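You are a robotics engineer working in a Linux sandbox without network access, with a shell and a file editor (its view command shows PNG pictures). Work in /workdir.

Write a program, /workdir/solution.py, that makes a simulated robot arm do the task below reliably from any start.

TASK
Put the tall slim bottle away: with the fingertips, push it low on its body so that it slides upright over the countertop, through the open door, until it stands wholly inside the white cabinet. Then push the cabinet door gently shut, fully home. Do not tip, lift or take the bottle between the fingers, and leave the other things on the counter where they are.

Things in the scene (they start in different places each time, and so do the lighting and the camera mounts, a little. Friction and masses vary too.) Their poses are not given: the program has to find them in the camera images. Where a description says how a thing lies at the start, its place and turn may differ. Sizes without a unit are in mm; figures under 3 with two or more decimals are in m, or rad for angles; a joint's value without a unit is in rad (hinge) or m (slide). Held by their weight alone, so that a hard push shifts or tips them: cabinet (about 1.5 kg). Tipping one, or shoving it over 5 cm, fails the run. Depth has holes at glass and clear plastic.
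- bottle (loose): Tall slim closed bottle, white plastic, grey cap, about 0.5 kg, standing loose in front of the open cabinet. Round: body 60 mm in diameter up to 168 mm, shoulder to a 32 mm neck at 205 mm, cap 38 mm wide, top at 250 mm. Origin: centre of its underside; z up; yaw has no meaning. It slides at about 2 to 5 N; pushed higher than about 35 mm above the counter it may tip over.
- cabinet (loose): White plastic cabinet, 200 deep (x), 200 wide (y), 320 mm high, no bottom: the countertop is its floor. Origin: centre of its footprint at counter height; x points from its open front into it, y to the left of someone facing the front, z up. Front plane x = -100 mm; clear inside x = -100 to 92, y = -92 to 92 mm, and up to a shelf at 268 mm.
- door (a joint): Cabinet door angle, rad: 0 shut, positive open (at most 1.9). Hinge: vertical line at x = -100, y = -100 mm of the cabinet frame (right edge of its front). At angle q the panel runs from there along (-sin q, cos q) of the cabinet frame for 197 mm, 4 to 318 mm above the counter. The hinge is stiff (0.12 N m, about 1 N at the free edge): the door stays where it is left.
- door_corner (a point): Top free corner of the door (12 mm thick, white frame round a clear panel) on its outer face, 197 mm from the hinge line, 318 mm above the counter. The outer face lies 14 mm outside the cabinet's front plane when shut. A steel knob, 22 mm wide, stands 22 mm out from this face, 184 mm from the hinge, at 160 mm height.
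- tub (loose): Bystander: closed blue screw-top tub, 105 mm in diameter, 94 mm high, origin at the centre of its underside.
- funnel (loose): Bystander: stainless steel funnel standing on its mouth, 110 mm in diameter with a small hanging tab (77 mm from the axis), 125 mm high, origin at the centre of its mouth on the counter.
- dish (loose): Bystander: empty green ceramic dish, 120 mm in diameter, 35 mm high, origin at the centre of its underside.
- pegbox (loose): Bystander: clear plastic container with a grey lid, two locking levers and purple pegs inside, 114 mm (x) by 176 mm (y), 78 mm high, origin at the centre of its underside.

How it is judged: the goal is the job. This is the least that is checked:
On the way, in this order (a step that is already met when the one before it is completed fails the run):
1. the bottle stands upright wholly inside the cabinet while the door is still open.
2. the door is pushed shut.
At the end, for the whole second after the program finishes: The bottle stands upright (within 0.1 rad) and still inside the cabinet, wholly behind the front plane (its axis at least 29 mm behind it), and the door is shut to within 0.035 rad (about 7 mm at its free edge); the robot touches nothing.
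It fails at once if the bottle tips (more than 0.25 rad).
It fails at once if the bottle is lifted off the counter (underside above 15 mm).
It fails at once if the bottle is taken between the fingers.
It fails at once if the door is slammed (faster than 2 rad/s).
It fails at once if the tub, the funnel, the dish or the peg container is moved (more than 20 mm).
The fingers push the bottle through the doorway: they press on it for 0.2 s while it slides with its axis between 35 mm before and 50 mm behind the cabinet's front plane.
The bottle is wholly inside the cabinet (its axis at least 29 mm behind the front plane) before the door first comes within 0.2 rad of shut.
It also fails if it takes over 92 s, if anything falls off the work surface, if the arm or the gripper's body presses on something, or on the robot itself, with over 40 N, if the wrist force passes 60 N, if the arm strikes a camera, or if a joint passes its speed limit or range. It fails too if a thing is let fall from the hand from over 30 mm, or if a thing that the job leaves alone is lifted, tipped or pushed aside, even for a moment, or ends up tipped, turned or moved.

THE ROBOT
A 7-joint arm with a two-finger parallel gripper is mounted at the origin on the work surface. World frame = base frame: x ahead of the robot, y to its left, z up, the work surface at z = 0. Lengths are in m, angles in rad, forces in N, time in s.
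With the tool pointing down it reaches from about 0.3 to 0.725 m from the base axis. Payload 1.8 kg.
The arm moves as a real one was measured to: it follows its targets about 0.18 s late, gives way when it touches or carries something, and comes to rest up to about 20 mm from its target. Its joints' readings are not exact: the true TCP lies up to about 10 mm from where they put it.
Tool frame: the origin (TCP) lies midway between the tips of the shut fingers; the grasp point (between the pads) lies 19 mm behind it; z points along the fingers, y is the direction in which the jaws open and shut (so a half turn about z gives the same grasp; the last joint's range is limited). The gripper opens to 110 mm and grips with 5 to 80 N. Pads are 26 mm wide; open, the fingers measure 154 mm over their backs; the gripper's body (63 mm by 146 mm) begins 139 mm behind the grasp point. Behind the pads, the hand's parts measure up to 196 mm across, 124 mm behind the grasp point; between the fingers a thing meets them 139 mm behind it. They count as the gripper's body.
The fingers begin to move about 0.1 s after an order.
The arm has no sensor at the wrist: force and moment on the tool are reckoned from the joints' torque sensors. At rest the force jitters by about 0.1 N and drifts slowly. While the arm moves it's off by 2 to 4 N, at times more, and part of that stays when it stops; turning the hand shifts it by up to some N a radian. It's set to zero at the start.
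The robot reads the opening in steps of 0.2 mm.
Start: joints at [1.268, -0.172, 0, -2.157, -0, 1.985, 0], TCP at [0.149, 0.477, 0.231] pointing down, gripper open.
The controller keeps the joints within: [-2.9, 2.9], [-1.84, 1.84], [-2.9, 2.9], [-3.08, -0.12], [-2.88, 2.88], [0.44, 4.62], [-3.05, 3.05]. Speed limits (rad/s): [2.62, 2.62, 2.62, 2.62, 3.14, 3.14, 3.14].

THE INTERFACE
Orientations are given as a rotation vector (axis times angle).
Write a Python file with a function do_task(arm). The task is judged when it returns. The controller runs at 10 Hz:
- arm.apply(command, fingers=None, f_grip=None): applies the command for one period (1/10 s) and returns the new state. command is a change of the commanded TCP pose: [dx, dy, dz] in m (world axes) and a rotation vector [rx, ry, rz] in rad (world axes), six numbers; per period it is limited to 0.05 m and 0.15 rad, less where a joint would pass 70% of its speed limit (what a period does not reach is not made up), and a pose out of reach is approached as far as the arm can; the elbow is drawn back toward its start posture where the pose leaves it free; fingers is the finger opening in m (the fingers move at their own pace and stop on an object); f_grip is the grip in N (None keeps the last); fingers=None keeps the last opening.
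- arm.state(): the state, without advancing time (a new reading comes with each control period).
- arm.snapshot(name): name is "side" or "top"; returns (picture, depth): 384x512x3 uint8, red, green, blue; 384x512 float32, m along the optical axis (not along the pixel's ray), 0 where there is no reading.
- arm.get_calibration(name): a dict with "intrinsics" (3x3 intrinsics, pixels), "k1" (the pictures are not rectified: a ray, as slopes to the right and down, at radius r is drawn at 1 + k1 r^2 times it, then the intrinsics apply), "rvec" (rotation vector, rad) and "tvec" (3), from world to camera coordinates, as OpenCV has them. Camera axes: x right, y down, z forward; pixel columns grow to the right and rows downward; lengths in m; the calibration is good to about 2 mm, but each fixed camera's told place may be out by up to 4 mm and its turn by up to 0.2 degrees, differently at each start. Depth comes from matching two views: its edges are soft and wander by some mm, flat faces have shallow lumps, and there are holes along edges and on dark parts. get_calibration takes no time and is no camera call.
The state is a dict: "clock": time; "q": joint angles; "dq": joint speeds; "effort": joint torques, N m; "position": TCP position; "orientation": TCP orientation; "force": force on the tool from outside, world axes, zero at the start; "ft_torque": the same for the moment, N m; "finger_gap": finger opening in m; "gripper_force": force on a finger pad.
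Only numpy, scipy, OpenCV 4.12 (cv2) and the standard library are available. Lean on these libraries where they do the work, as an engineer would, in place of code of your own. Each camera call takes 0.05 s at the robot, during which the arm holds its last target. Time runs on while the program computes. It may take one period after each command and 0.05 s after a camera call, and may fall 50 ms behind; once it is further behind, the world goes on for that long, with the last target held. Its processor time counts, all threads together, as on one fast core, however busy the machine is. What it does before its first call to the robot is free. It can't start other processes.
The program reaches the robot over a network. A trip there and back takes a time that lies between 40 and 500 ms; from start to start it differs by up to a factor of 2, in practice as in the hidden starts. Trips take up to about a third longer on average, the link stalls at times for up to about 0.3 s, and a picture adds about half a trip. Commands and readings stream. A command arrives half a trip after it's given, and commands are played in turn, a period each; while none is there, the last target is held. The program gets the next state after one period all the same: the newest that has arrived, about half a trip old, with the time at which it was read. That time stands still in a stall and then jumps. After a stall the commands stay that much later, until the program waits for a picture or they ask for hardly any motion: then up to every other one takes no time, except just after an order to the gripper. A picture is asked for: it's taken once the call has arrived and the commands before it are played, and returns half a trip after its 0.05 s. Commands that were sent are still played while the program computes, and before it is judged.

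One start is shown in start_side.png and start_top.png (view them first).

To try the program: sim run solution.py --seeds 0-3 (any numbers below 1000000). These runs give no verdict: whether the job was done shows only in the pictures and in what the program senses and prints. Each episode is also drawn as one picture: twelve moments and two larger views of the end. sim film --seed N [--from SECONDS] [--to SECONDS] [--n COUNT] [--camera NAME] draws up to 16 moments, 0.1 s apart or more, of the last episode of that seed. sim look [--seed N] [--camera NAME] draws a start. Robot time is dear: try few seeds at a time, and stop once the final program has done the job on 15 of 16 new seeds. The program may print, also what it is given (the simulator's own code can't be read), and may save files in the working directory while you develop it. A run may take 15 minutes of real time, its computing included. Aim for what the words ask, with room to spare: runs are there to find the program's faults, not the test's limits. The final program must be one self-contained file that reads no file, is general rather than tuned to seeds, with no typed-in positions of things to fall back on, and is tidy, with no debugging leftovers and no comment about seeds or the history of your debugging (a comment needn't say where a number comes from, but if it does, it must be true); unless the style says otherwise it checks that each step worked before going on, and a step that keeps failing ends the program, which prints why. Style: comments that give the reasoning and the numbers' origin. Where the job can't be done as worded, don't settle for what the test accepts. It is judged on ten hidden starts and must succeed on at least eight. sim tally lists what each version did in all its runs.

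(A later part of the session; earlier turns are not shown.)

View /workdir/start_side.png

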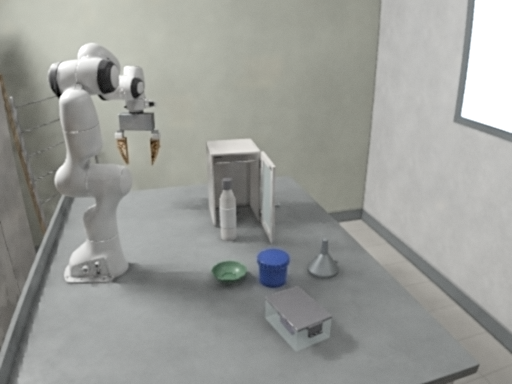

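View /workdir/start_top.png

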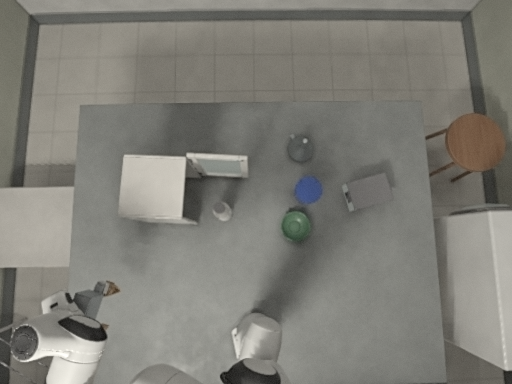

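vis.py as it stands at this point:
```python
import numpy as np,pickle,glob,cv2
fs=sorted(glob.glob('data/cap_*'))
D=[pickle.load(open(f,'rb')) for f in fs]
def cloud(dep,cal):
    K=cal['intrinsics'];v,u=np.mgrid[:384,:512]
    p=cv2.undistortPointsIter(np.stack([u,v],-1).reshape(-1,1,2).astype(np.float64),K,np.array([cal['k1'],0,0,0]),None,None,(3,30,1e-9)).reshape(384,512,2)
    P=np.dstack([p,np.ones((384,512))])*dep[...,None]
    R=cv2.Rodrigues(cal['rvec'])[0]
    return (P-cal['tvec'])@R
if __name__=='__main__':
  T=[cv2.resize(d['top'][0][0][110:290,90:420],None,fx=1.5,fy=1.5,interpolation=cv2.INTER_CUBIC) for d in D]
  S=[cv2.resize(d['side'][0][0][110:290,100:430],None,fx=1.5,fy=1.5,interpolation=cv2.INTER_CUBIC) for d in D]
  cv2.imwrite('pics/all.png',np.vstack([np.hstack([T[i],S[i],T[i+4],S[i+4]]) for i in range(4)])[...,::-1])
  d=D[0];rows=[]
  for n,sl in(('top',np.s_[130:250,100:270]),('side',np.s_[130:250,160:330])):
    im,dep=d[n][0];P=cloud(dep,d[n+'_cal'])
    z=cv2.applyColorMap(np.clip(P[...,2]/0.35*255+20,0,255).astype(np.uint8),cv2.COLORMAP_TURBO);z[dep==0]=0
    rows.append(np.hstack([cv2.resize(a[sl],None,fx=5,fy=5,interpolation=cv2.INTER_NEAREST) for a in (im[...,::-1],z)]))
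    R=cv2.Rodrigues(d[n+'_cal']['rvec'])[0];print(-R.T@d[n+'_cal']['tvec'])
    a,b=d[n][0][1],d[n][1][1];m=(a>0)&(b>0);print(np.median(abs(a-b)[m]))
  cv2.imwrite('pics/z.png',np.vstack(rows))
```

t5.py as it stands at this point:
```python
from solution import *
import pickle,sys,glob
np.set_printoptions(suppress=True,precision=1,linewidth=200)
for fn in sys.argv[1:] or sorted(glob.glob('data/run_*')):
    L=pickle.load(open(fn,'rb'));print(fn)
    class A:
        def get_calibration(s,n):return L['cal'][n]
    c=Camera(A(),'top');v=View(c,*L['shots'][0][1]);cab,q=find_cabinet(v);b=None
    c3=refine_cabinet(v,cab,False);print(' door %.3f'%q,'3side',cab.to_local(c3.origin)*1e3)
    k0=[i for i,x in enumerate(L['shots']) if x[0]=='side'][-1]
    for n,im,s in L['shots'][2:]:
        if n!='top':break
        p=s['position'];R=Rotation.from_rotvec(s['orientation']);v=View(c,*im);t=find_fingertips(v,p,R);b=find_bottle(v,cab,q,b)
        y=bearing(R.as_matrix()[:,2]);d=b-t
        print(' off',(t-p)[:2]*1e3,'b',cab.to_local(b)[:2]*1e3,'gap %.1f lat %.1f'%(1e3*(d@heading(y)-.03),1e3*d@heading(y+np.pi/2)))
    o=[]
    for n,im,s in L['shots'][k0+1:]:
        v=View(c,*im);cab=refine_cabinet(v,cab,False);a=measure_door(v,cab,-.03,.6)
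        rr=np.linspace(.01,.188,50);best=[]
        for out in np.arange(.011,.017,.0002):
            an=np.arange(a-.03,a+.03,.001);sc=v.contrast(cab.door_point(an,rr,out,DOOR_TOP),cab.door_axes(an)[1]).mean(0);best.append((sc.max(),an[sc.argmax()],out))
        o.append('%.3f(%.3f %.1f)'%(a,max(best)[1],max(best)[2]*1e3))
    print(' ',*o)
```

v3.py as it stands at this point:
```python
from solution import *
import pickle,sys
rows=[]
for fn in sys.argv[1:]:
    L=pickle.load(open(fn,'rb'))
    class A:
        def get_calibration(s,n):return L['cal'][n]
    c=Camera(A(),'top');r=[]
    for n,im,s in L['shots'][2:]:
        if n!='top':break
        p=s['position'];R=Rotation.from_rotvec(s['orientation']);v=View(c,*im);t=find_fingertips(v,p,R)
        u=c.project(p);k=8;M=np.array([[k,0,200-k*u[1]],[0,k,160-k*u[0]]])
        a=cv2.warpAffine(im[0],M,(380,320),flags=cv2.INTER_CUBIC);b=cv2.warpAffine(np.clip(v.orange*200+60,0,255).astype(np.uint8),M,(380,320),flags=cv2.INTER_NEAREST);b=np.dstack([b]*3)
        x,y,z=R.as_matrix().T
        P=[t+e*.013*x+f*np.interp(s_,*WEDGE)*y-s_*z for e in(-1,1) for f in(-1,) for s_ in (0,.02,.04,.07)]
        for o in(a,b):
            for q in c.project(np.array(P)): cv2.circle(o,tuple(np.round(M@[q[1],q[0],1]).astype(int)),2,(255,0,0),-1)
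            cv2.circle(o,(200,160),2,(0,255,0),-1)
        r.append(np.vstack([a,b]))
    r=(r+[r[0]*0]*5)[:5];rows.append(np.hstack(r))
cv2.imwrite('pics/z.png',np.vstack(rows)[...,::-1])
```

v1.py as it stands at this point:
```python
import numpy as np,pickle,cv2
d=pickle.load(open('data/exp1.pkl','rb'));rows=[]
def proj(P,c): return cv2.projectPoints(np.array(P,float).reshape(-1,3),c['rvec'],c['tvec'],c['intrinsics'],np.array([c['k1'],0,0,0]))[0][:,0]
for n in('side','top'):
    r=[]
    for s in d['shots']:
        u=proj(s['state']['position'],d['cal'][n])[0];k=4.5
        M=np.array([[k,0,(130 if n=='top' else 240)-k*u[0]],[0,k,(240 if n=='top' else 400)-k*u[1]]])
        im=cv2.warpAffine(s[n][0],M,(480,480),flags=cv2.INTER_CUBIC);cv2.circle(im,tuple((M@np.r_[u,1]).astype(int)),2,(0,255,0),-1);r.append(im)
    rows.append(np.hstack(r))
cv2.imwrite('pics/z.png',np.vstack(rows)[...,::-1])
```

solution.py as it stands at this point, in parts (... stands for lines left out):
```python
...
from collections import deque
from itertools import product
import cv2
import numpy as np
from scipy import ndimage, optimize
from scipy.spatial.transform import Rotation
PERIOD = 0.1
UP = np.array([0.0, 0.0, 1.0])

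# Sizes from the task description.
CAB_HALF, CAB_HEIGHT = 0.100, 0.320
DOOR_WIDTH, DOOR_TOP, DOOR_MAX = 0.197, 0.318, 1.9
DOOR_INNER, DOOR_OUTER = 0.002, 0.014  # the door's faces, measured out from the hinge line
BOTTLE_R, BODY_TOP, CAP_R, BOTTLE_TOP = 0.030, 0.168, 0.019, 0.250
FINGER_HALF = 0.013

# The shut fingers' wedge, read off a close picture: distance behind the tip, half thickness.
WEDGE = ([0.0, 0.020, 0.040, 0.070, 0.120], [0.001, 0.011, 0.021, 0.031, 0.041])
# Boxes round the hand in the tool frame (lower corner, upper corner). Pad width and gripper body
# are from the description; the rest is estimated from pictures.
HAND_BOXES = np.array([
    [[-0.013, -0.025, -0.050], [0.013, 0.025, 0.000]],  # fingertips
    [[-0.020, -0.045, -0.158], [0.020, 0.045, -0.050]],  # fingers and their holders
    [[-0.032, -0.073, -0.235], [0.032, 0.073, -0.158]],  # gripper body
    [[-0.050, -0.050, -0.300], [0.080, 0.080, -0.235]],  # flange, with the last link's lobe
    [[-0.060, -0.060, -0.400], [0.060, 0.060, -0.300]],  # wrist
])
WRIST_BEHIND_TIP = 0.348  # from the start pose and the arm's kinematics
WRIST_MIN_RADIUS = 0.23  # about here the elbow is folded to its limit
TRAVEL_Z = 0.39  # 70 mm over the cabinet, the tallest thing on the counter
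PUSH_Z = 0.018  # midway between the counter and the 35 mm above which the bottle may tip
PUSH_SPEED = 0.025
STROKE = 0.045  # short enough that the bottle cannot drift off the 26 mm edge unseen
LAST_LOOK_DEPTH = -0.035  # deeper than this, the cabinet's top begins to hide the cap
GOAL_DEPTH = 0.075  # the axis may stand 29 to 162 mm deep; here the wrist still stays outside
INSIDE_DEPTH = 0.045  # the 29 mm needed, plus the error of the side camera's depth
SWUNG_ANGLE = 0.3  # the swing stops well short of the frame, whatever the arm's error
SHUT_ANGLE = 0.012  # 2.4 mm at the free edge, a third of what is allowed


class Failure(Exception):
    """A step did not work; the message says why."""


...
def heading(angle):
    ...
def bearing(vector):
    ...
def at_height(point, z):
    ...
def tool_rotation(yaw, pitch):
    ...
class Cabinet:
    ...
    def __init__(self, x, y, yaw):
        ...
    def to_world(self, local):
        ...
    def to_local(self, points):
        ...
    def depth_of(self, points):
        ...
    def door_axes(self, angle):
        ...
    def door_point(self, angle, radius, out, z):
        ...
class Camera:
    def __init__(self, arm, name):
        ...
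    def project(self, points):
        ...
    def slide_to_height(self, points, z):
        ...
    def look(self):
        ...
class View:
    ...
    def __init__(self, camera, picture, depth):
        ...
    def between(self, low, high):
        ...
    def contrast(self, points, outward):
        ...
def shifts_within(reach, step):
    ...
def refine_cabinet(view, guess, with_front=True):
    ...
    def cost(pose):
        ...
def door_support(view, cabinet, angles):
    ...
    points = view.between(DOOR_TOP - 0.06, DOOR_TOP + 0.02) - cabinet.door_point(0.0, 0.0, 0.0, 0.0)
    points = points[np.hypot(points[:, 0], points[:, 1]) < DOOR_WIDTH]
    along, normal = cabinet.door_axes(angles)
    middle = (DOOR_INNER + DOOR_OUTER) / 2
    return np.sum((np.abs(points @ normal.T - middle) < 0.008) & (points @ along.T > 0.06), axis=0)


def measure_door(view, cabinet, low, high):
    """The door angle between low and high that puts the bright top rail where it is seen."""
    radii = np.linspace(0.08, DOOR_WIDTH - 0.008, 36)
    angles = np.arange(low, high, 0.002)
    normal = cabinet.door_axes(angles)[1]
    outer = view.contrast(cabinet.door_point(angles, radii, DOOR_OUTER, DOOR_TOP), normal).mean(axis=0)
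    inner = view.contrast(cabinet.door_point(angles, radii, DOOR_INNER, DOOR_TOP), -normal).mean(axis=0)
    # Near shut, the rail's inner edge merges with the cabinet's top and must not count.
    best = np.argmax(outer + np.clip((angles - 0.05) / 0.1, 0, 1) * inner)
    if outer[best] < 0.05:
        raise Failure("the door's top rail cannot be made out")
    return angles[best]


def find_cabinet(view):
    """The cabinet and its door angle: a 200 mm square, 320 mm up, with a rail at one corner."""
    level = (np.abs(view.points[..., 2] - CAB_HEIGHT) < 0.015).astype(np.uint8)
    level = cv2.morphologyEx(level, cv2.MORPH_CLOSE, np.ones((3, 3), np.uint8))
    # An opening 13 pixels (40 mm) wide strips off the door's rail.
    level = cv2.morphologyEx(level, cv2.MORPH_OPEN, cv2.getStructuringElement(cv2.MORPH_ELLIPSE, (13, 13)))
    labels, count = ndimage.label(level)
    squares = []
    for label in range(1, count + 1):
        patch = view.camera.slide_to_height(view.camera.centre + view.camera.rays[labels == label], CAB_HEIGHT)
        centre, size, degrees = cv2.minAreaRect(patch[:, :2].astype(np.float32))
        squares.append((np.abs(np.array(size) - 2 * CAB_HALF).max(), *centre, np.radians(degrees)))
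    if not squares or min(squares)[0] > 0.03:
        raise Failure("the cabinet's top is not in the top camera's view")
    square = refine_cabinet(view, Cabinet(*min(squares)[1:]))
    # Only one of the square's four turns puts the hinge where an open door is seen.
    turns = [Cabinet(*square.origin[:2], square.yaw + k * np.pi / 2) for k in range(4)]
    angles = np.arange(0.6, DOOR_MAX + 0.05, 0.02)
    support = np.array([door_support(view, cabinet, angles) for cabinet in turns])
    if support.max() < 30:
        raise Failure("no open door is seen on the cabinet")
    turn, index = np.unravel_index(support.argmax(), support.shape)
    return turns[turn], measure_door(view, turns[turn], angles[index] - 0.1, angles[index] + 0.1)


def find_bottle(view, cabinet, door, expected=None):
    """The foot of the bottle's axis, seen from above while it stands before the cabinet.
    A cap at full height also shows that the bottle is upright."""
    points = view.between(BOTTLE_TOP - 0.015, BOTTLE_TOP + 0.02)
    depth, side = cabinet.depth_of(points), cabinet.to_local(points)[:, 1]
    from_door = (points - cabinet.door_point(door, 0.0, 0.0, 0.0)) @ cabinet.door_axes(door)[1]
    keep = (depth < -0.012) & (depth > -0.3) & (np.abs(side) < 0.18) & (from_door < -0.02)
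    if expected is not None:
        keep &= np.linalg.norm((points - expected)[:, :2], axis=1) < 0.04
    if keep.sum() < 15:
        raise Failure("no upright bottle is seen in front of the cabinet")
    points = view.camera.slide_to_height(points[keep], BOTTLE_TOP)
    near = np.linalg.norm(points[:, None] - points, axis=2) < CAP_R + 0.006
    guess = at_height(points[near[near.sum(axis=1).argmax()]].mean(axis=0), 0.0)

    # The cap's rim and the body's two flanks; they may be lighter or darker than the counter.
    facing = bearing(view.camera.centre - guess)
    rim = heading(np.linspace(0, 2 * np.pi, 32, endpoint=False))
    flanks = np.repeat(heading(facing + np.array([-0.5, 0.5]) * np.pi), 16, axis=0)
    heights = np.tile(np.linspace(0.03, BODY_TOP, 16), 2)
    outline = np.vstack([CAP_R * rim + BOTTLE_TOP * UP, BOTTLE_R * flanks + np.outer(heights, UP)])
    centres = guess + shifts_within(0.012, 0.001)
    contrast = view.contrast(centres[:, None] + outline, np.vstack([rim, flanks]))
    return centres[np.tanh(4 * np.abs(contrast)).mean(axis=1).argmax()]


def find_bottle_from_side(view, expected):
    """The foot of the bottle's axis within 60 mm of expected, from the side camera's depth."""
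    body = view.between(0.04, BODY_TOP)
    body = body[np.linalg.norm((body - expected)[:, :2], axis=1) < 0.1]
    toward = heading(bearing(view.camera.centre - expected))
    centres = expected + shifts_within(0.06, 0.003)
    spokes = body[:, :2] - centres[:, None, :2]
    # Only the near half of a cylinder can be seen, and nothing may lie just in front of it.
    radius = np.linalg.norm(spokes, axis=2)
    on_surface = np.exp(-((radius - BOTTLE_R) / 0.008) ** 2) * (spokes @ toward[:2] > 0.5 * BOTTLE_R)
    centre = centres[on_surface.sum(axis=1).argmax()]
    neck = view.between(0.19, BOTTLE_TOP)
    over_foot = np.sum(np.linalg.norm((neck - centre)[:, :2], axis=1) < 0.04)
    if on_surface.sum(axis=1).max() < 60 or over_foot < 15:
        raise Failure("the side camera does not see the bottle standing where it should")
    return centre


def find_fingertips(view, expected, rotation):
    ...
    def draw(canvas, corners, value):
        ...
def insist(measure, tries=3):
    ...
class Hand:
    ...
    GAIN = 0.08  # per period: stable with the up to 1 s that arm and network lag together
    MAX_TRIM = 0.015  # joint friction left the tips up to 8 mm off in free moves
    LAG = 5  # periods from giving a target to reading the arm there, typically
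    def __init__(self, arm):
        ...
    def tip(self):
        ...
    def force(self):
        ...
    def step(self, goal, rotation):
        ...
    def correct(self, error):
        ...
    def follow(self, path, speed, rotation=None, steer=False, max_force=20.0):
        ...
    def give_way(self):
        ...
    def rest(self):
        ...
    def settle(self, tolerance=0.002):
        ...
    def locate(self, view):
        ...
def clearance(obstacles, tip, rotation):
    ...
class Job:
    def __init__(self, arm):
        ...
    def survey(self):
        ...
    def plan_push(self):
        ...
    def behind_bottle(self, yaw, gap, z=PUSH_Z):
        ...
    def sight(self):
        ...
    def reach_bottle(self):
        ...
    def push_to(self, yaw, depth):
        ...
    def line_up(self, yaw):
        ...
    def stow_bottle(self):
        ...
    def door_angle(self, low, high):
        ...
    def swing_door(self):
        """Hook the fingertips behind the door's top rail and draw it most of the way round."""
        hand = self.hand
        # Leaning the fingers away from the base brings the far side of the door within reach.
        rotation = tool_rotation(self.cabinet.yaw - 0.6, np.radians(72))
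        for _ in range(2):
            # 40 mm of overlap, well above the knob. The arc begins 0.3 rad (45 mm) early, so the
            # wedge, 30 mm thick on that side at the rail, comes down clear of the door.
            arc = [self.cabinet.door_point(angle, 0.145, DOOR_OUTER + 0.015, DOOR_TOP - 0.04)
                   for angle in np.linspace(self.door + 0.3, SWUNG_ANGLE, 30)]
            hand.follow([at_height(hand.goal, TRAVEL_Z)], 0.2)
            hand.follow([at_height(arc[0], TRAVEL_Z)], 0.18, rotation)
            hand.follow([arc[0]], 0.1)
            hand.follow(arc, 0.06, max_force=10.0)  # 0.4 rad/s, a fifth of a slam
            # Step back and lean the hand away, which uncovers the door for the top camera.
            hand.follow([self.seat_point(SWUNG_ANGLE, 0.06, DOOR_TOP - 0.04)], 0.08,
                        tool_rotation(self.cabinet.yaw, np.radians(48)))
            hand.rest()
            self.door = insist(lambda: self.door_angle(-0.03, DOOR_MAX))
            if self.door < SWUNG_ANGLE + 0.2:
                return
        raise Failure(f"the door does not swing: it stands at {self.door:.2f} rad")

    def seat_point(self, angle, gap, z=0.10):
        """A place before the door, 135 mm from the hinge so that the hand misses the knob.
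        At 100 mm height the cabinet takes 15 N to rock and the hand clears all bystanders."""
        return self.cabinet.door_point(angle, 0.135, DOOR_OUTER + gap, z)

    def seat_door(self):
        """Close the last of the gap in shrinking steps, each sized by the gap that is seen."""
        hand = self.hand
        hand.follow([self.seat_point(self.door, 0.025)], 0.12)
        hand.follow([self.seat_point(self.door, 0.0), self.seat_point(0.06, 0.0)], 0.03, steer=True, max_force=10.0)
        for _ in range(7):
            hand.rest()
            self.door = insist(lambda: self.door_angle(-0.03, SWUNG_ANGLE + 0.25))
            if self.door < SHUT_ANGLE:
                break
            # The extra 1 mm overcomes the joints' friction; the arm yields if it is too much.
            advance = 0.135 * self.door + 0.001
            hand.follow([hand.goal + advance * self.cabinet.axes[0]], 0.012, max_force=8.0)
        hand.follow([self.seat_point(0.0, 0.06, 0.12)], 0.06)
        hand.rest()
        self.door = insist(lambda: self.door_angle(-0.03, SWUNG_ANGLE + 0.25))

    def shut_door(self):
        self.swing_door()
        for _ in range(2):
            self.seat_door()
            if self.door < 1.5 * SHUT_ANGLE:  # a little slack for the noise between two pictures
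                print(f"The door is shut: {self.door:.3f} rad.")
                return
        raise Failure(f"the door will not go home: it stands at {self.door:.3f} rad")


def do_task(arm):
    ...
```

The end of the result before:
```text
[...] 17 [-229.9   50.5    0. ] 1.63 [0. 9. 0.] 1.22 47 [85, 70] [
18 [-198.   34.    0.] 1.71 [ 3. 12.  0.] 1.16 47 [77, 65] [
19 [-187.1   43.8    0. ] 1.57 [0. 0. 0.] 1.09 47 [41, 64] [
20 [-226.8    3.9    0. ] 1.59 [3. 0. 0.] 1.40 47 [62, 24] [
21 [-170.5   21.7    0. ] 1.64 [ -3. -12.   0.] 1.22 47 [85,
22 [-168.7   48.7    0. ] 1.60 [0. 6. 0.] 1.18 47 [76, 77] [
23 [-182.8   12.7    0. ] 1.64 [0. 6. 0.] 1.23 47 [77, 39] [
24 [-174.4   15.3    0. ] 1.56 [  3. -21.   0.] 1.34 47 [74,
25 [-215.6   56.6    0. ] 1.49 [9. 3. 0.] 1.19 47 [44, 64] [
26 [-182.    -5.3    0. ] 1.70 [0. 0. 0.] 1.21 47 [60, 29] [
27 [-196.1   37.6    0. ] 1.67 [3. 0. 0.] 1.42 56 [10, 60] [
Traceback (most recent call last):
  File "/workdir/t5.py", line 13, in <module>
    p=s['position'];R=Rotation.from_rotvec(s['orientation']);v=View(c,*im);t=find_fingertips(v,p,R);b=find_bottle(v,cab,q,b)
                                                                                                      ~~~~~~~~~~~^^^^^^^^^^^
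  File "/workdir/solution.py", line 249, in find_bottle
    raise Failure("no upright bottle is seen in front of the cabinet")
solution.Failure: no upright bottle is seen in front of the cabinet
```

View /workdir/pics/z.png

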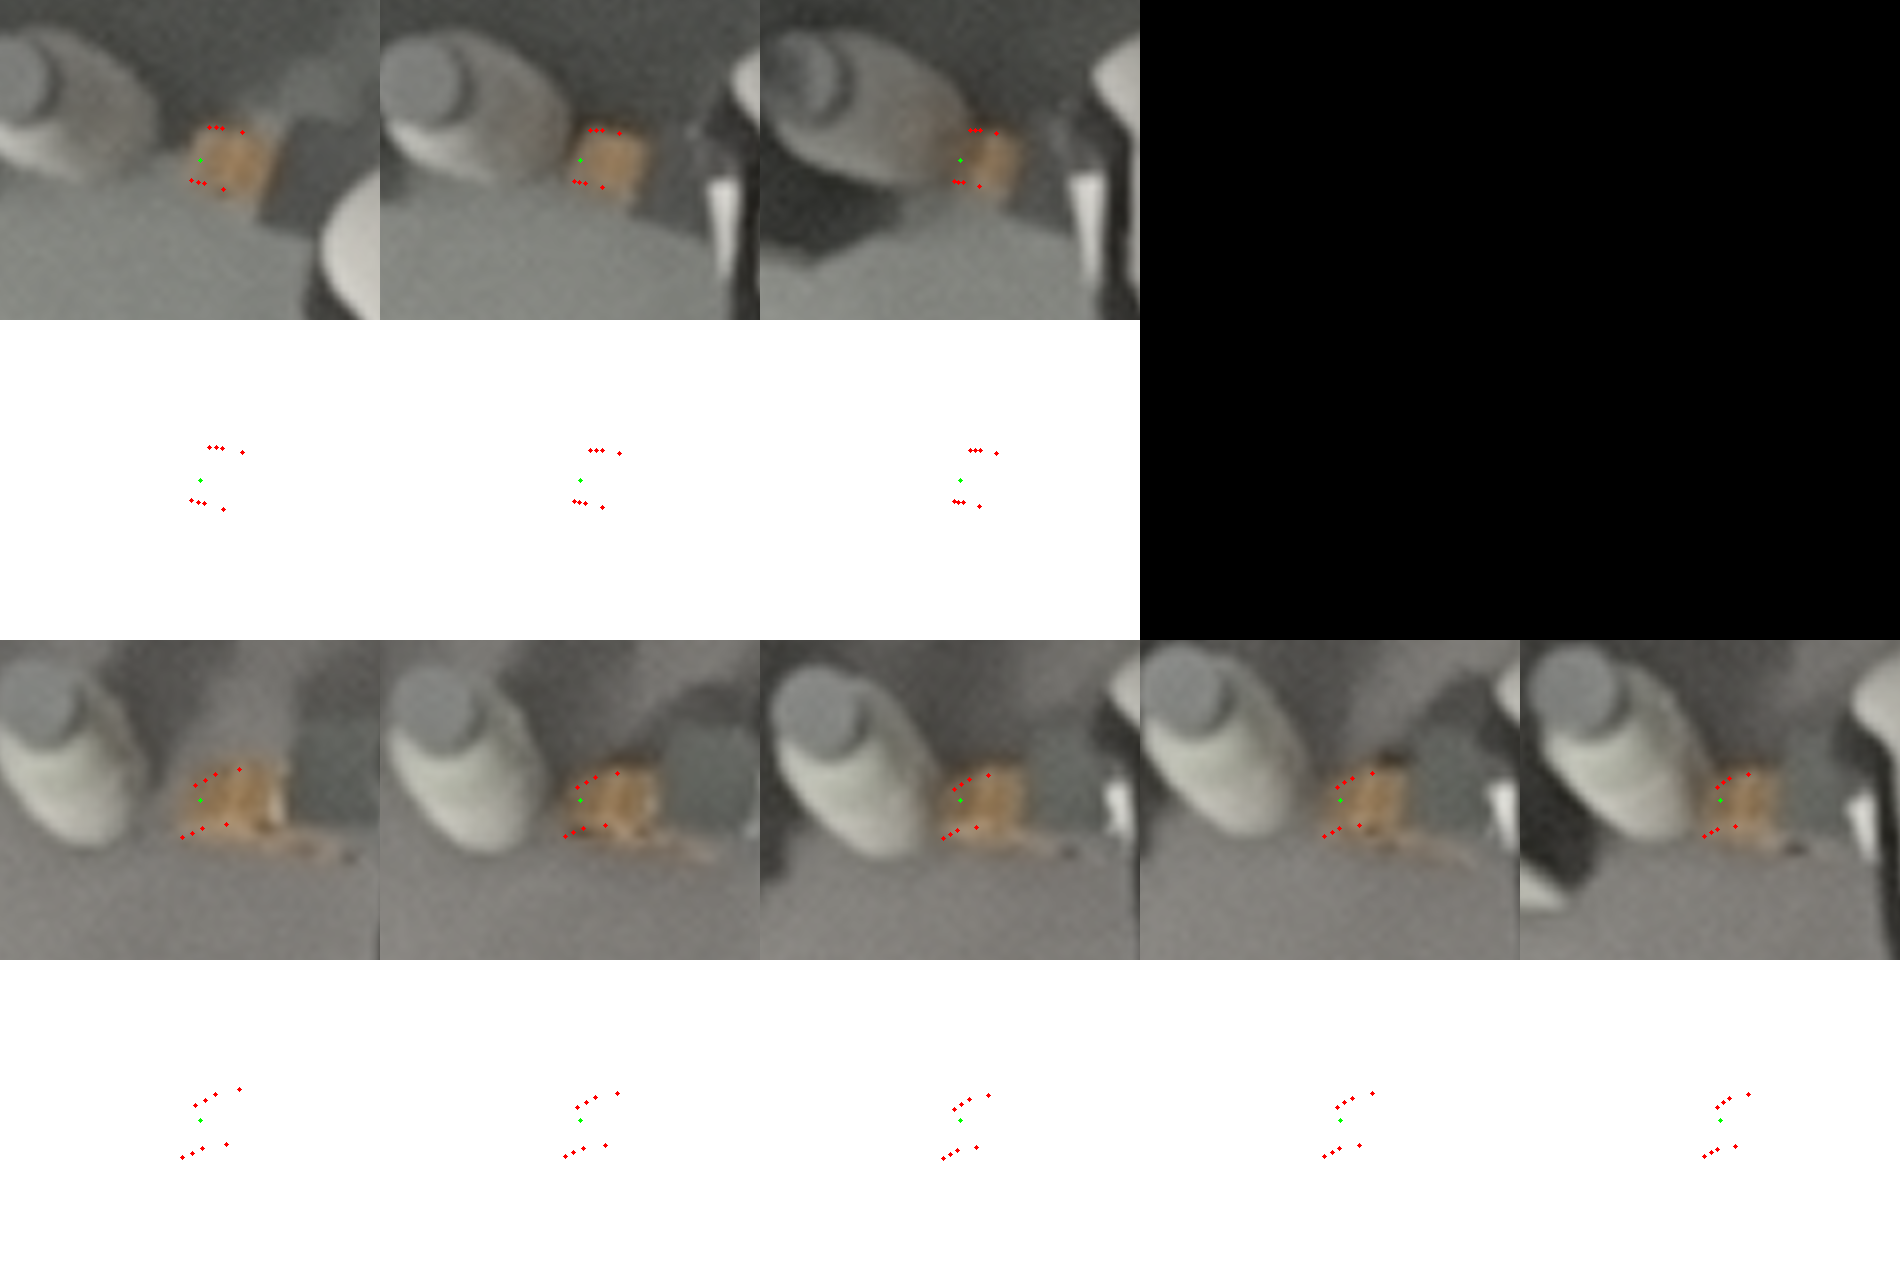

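```bash
cd /workdir; sed -i 's/b=find_bottle(v,cab,q,b)/b=find_bottle(v,cab,q,t+(.035 if p[2]<.05 else .065)*heading(bearing(R.as_matrix()[:,2])))/' t5.py; sed -i 's/v.orange\*200+60/v.orange*3+60/' v3.py; python3 t5.py
```

```text
data/run_489_371.pkl
 door 1.528 3side [1.6 0.1 0. ]
 off [ 2.7 -0.9] b [-184.1   28.5] gap 38.2 lat -0.1
 off [ 1.9 -1.9] b [-184.5   28.4] gap 12.7 lat -3.2
 off [ 1.9 -1.9] b [-132.3   21.4] gap 2.8 lat -6.1
  0.232(0.228 14.8) 0.024(0.016 15.2) 0.006(-0.003 15.4) 0.010(-0.003 15.8) 0.006(-0.003 15.4) 0.006(-0.001 15.0) 0.008(-0.002 15.4) 0.006(-0.004 15.4) 0.008(0.000 15.2)
data/run_581_334.pkl
 door 1.568 3side [ 1.6 -0.   0. ]
 off [-5.6  4.7] b [-202.8   46.9] gap 31.6 lat -14.2
 off [-5.9  4. ] b [-207.2   50.6] gap 9.8 lat 0.7
 off [-7.  5.] b [-162.8   39.9] gap 4.1 lat -2.4
 off [-6.  4.] b [-163.    41.3] gap 14.9 lat -9.0
 off [-6.  4.] b [-139.4   32.7] gap 4.4 lat -11.6
  0.292(0.289 15.2) 0.068(0.043 15.8) 0.010(-0.001 15.6) 0.010(0.000 15.4) 0.010(0.000 15.6) 0.010(-0.001 15.6) 0.010(-0.004 16.0) 0.010(-0.002 15.8) 0.012(0.003 15.4)
```

```bash
cd /workdir; python3 - <<'E'
s=open('solution.py').read()
a=s.index('def measure_door');b=s.index('def find_cabinet')
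s=s[:a]+'''def measure_door(view, cabinet, low, high):
    """The door angle between low and high, from the bright top rail."""
    radii = np.linspace(0.01, DOOR_WIDTH - 0.009, 50)

    def edge(angles, out):
        points = cabinet.door_point(angles, radii, out, DOOR_TOP)
        return view.contrast(points, cabinet.door_axes(angles)[1]).mean(axis=0)

    # Both edges find the rail, but near shut the inner one merges with the cabinet's top.
    angles = np.arange(low, high, 0.004)
    scores = edge(angles, DOOR_OUTER) - np.clip((angles - 0.05) / 0.1, 0, 1) * edge(angles, DOOR_INNER)
    # White things look about 1 mm larger than they are, which would read as 0.01 rad. So the
    # outer edge's offset is left free, and the angle comes from its slope alone.
    angles = angles[scores.argmax()] + np.arange(-0.03, 0.03, 0.001)
    scores = np.max([edge(angles, DOOR_OUTER + extra) for extra in np.arange(0, 0.003, 0.0002)], axis=0)
    if scores.max() < 0.05:
        raise Failure("the door's top rail cannot be made out")
    return angles[scores.argmax()]


'''+s[b:]
a=s.index("    # The cap's rim and the body");b=s.index('def find_bottle_from_side')
s=s[:a]+'''    # The edges seen from above: the cap's top rim, the near halves of its lower rim and of the
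    # foot, and the body's flanks. Each may be lighter or darker than what lies behind it.
    facing = bearing(view.camera.centre - guess)
    rim = heading(np.linspace(0, 2 * np.pi, 32, endpoint=False))
    near_half = heading(facing + np.linspace(-1.3, 1.3, 14))
    flanks = np.repeat(heading(facing + np.array([-0.5, 0.5]) * np.pi), 14, axis=0)
    heights = np.tile(np.linspace(0.01, BODY_TOP, 14), 2)
    outline = np.vstack([CAP_R * rim + BOTTLE_TOP * UP, CAP_R * near_half + CAP_BOTTOM * UP,
                         BOTTLE_R * near_half, BOTTLE_R * flanks + np.outer(heights, UP)])
    centres = guess + shifts_within(0.012, 0.001)
    contrast = view.contrast(centres[:, None] + outline, np.vstack([rim, near_half, near_half, flanks]))
    # tanh keeps one strong edge, such as a shadow's, from outvoting the faint ones.
    return centres[np.tanh(8 * np.abs(contrast)).mean(axis=1).argmax()]


'''+s[b:]
s=s.replace("FINGER_HALF = 0.013\n","FINGER_HALF = 0.013\n\nCAP_BOTTOM = 0.217  # read off a side picture",1)
a=s.index('    def seat_door');b=s.index('    def shut_door')
s=s[:a]+'''    def seat_door(self):
        """Close the last of the gap in shrinking steps, each sized by the gap that is seen.
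        The force reading is no guide here: the cabinet slides at about 4 N, within its error."""
        hand, start = self.hand, self.cabinet
        hand.follow([self.seat_point(self.door, 0.025)], 0.12)
        hand.follow([self.seat_point(self.door, 0.0), self.seat_point(0.08, 0.0)], 0.03, steer=True, max_force=10.0)
        for _ in range(7):
            hand.rest()
            self.door = insist(lambda: self.door_angle(-0.02, SWUNG_ANGLE + 0.25))
            # Once the cabinet itself starts to move, pushing on would only shove it.
            if self.door < HOME_ANGLE or start.to_local(self.cabinet.origin)[0] > 0.0015:
                break
            # The extra 1 mm overcomes the joints' friction.
            advance = SEAT_RADIUS * self.door + 0.001
            hand.follow([hand.goal + advance * self.cabinet.axes[0]], 0.012, max_force=10.0)
        hand.follow([self.seat_point(self.door, 0.06, 0.12)], 0.06)
        hand.rest()
        self.door = insist(lambda: self.door_angle(-0.02, SWUNG_ANGLE + 0.25))

'''+s[b:]
s=s.replace("if self.door < 1.5 * SHUT_ANGLE:  # a little slack for the noise between two pictures","if self.door < SHUT_ANGLE:")
s=s.replace("SHUT_ANGLE = 0.012  # 2.4 mm at the free edge, a third of what is allowed","""SEAT_RADIUS = 0.135  # from the hinge: the hand misses the knob, which begins at 173 mm
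HOME_ANGLE = 0.006  # pushing goes on down to here; a shut door reads within about 0.004
SHUT_ANGLE = 0.018  # the final check: half of what is allowed""")
s=s.replace('''"""A place before the door, 135 mm from the hinge so that the hand misses the knob.
        At 100 mm height the cabinet takes 15 N to rock and the hand clears all bystanders."""
        return self.cabinet.door_point(angle, 0.135,''','''"""A place before the door. At 100 mm height the cabinet takes 15 N to rock, and the
        hand clears all bystanders."""
        return self.cabinet.door_point(angle, SEAT_RADIUS,''')
s=s.replace("self.door_angle(-0.03, DOOR_MAX)","self.door_angle(-0.02, DOOR_MAX)")
open('solution.py','w').write(s)
E
python3 t5.py
cat > tp3.py <<'E'
from solution import *
from vis import D
class A:
    def __init__(s,d):s.d=d
    def get_calibration(s,n):return s.d[n+'_cal']
ims=[]
for i,d in enumerate(D):
    c=Camera(A(d),'top');o=[]
    for sh in d['top']:
        v=View(c,*sh);cab,q=find_cabinet(v);b=find_bottle(v,cab,q);o.append(np.r_[cab.to_local(b)[:2]*1e3,q].round(2).tolist())
    print(i,o)
    u=c.project(b+.13*UP);k=6;M=np.array([[k,0,135-k*u[1]],[0,k,125-k*u[0]]])
    im=cv2.warpAffine(sh[0],M,(270,250),flags=cv2.INTER_CUBIC);ring=heading(np.linspace(0,6.28,13))
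    for P in [b+.019*ring+.25*UP,b+.03*ring]:
        for p in c.project(P): cv2.circle(im,tuple(np.round(M@[p[1],p[0],1]).astype(int)),1,(255,0,0),-1)
    ims.append(im)
cv2.imwrite('pics/z.png',np.vstack([np.hstack(ims[i:i+7]) for i in range(0,28,7)])[...,::-1])
E
python3 tp3.py
```

View /workdir/pics/z.png

```text
data/run_489_371.pkl
 door 1.530 3side [1.6 0.1 0. ]
 off [ 2.7 -0.9] b [-186.1   28.1] gap 36.3 lat -0.7
 off [ 1.9 -1.9] b [-185.7   29.2] gap 11.5 lat -2.5
 off [ 1.9 -1.9] b [-133.5   22.2] gap 1.5 lat -5.4
  0.228(0.228 14.8) 0.016(0.016 15.2) -0.003(-0.003 15.4) -0.003(-0.003 15.8) -0.003(-0.003 15.4) -0.001(-0.001 15.0) -0.002(-0.002 15.4) -0.004(-0.004 15.4) 0.000(0.000 15.2)
data/run_581_334.pkl
 door 1.564 3side [ 1.6 -0.   0. ]
 off [-5.6  4.7] b [-203.8   46.8] gap 30.6 lat -14.4
 off [-5.9  4. ] b [-203.    46.8] gap 14.6 lat -2.3
 off [-7.  5.] b [-162.8   39.9] gap 4.1 lat -2.4
 off [-6.  4.] b [-162.9   39.3] gap 15.3 lat -10.9
 off [-6.  4.] b [-140.4   32.7] gap 3.4 lat -11.8
  0.289(0.289 15.2) 0.043(0.043 15.8) -0.001(-0.001 15.6) 0.000(0.000 15.4) 0.000(0.000 15.6) -0.001(-0.001 15.6) -0.004(-0.004 16.0) -0.002(-0.002 15.8) 0.003(0.003 15.4)
0 [[-203.84, 25.55, 1.52], [-203.0, 25.21, 1.52], [-203.3, 25.29, 1.52]]
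1 [[-186.31, 6.69, 1.63], [-186.03, 6.82, 1.63], [-186.24, 6.99, 1.63]]
2 [[-202.77, 45.88, 1.56], [-203.86, 46.38, 1.56], [-202.74, 46.25, 1.56]]
3 [[-184.43, 28.19, 1.53], [-186.48, 28.44, 1.53], [-185.64, 28.35, 1.53]]
4 [[-205.05, 46.3, 1.62], [-204.68, 46.34, 1.62], [-204.51, 46.45, 1.62]]
5 [[-205.72, 19.32, 1.51], [-205.55, 19.9, 1.51], [-205.82, 19.04, 1.51]]
6 [[-193.3, 39.18, 1.71], [-190.42, 36.87, 1.71], [-190.66, 36.46, 1.71]]
7 [[-173.56, -4.22, 1.56], [-173.78, -3.5, 1.56], [-174.28, -4.62, 1.56]]
8 [[-175.09, 49.97, 1.66]]
9 [[-219.83, 38.6, 1.61]]
10 [[-174.2, 0.79, 1.53]]
11 [[-205.95, 22.0, 1.69]]
12 [[-213.88, 36.48, 1.58]]
13 [[-172.35, 32.9, 1.51]]
14 [[-194.86, 42.14, 1.64]]
15 [[-219.71, 40.32, 1.63]]
16 [[-205.44, 22.03, 1.55]]
17 [[-227.74, 49.96, 1.64]]
18 [[-197.08, 34.31, 1.71]]
19 [[-186.11, 44.09, 1.57]]
20 [[-225.67, 3.05, 1.59]]
21 [[-170.46, 21.65, 1.64]]
22 [[-169.74, 48.6, 1.6]]
23 [[-176.18, 7.2, 1.64]]
24 [[-175.4, 15.15, 1.56]]
25 [[-215.21, 54.66, 1.49]]
26 [[-181.97, -5.25, 1.7]]
27 [[-195.85, 35.64, 1.67]]
```

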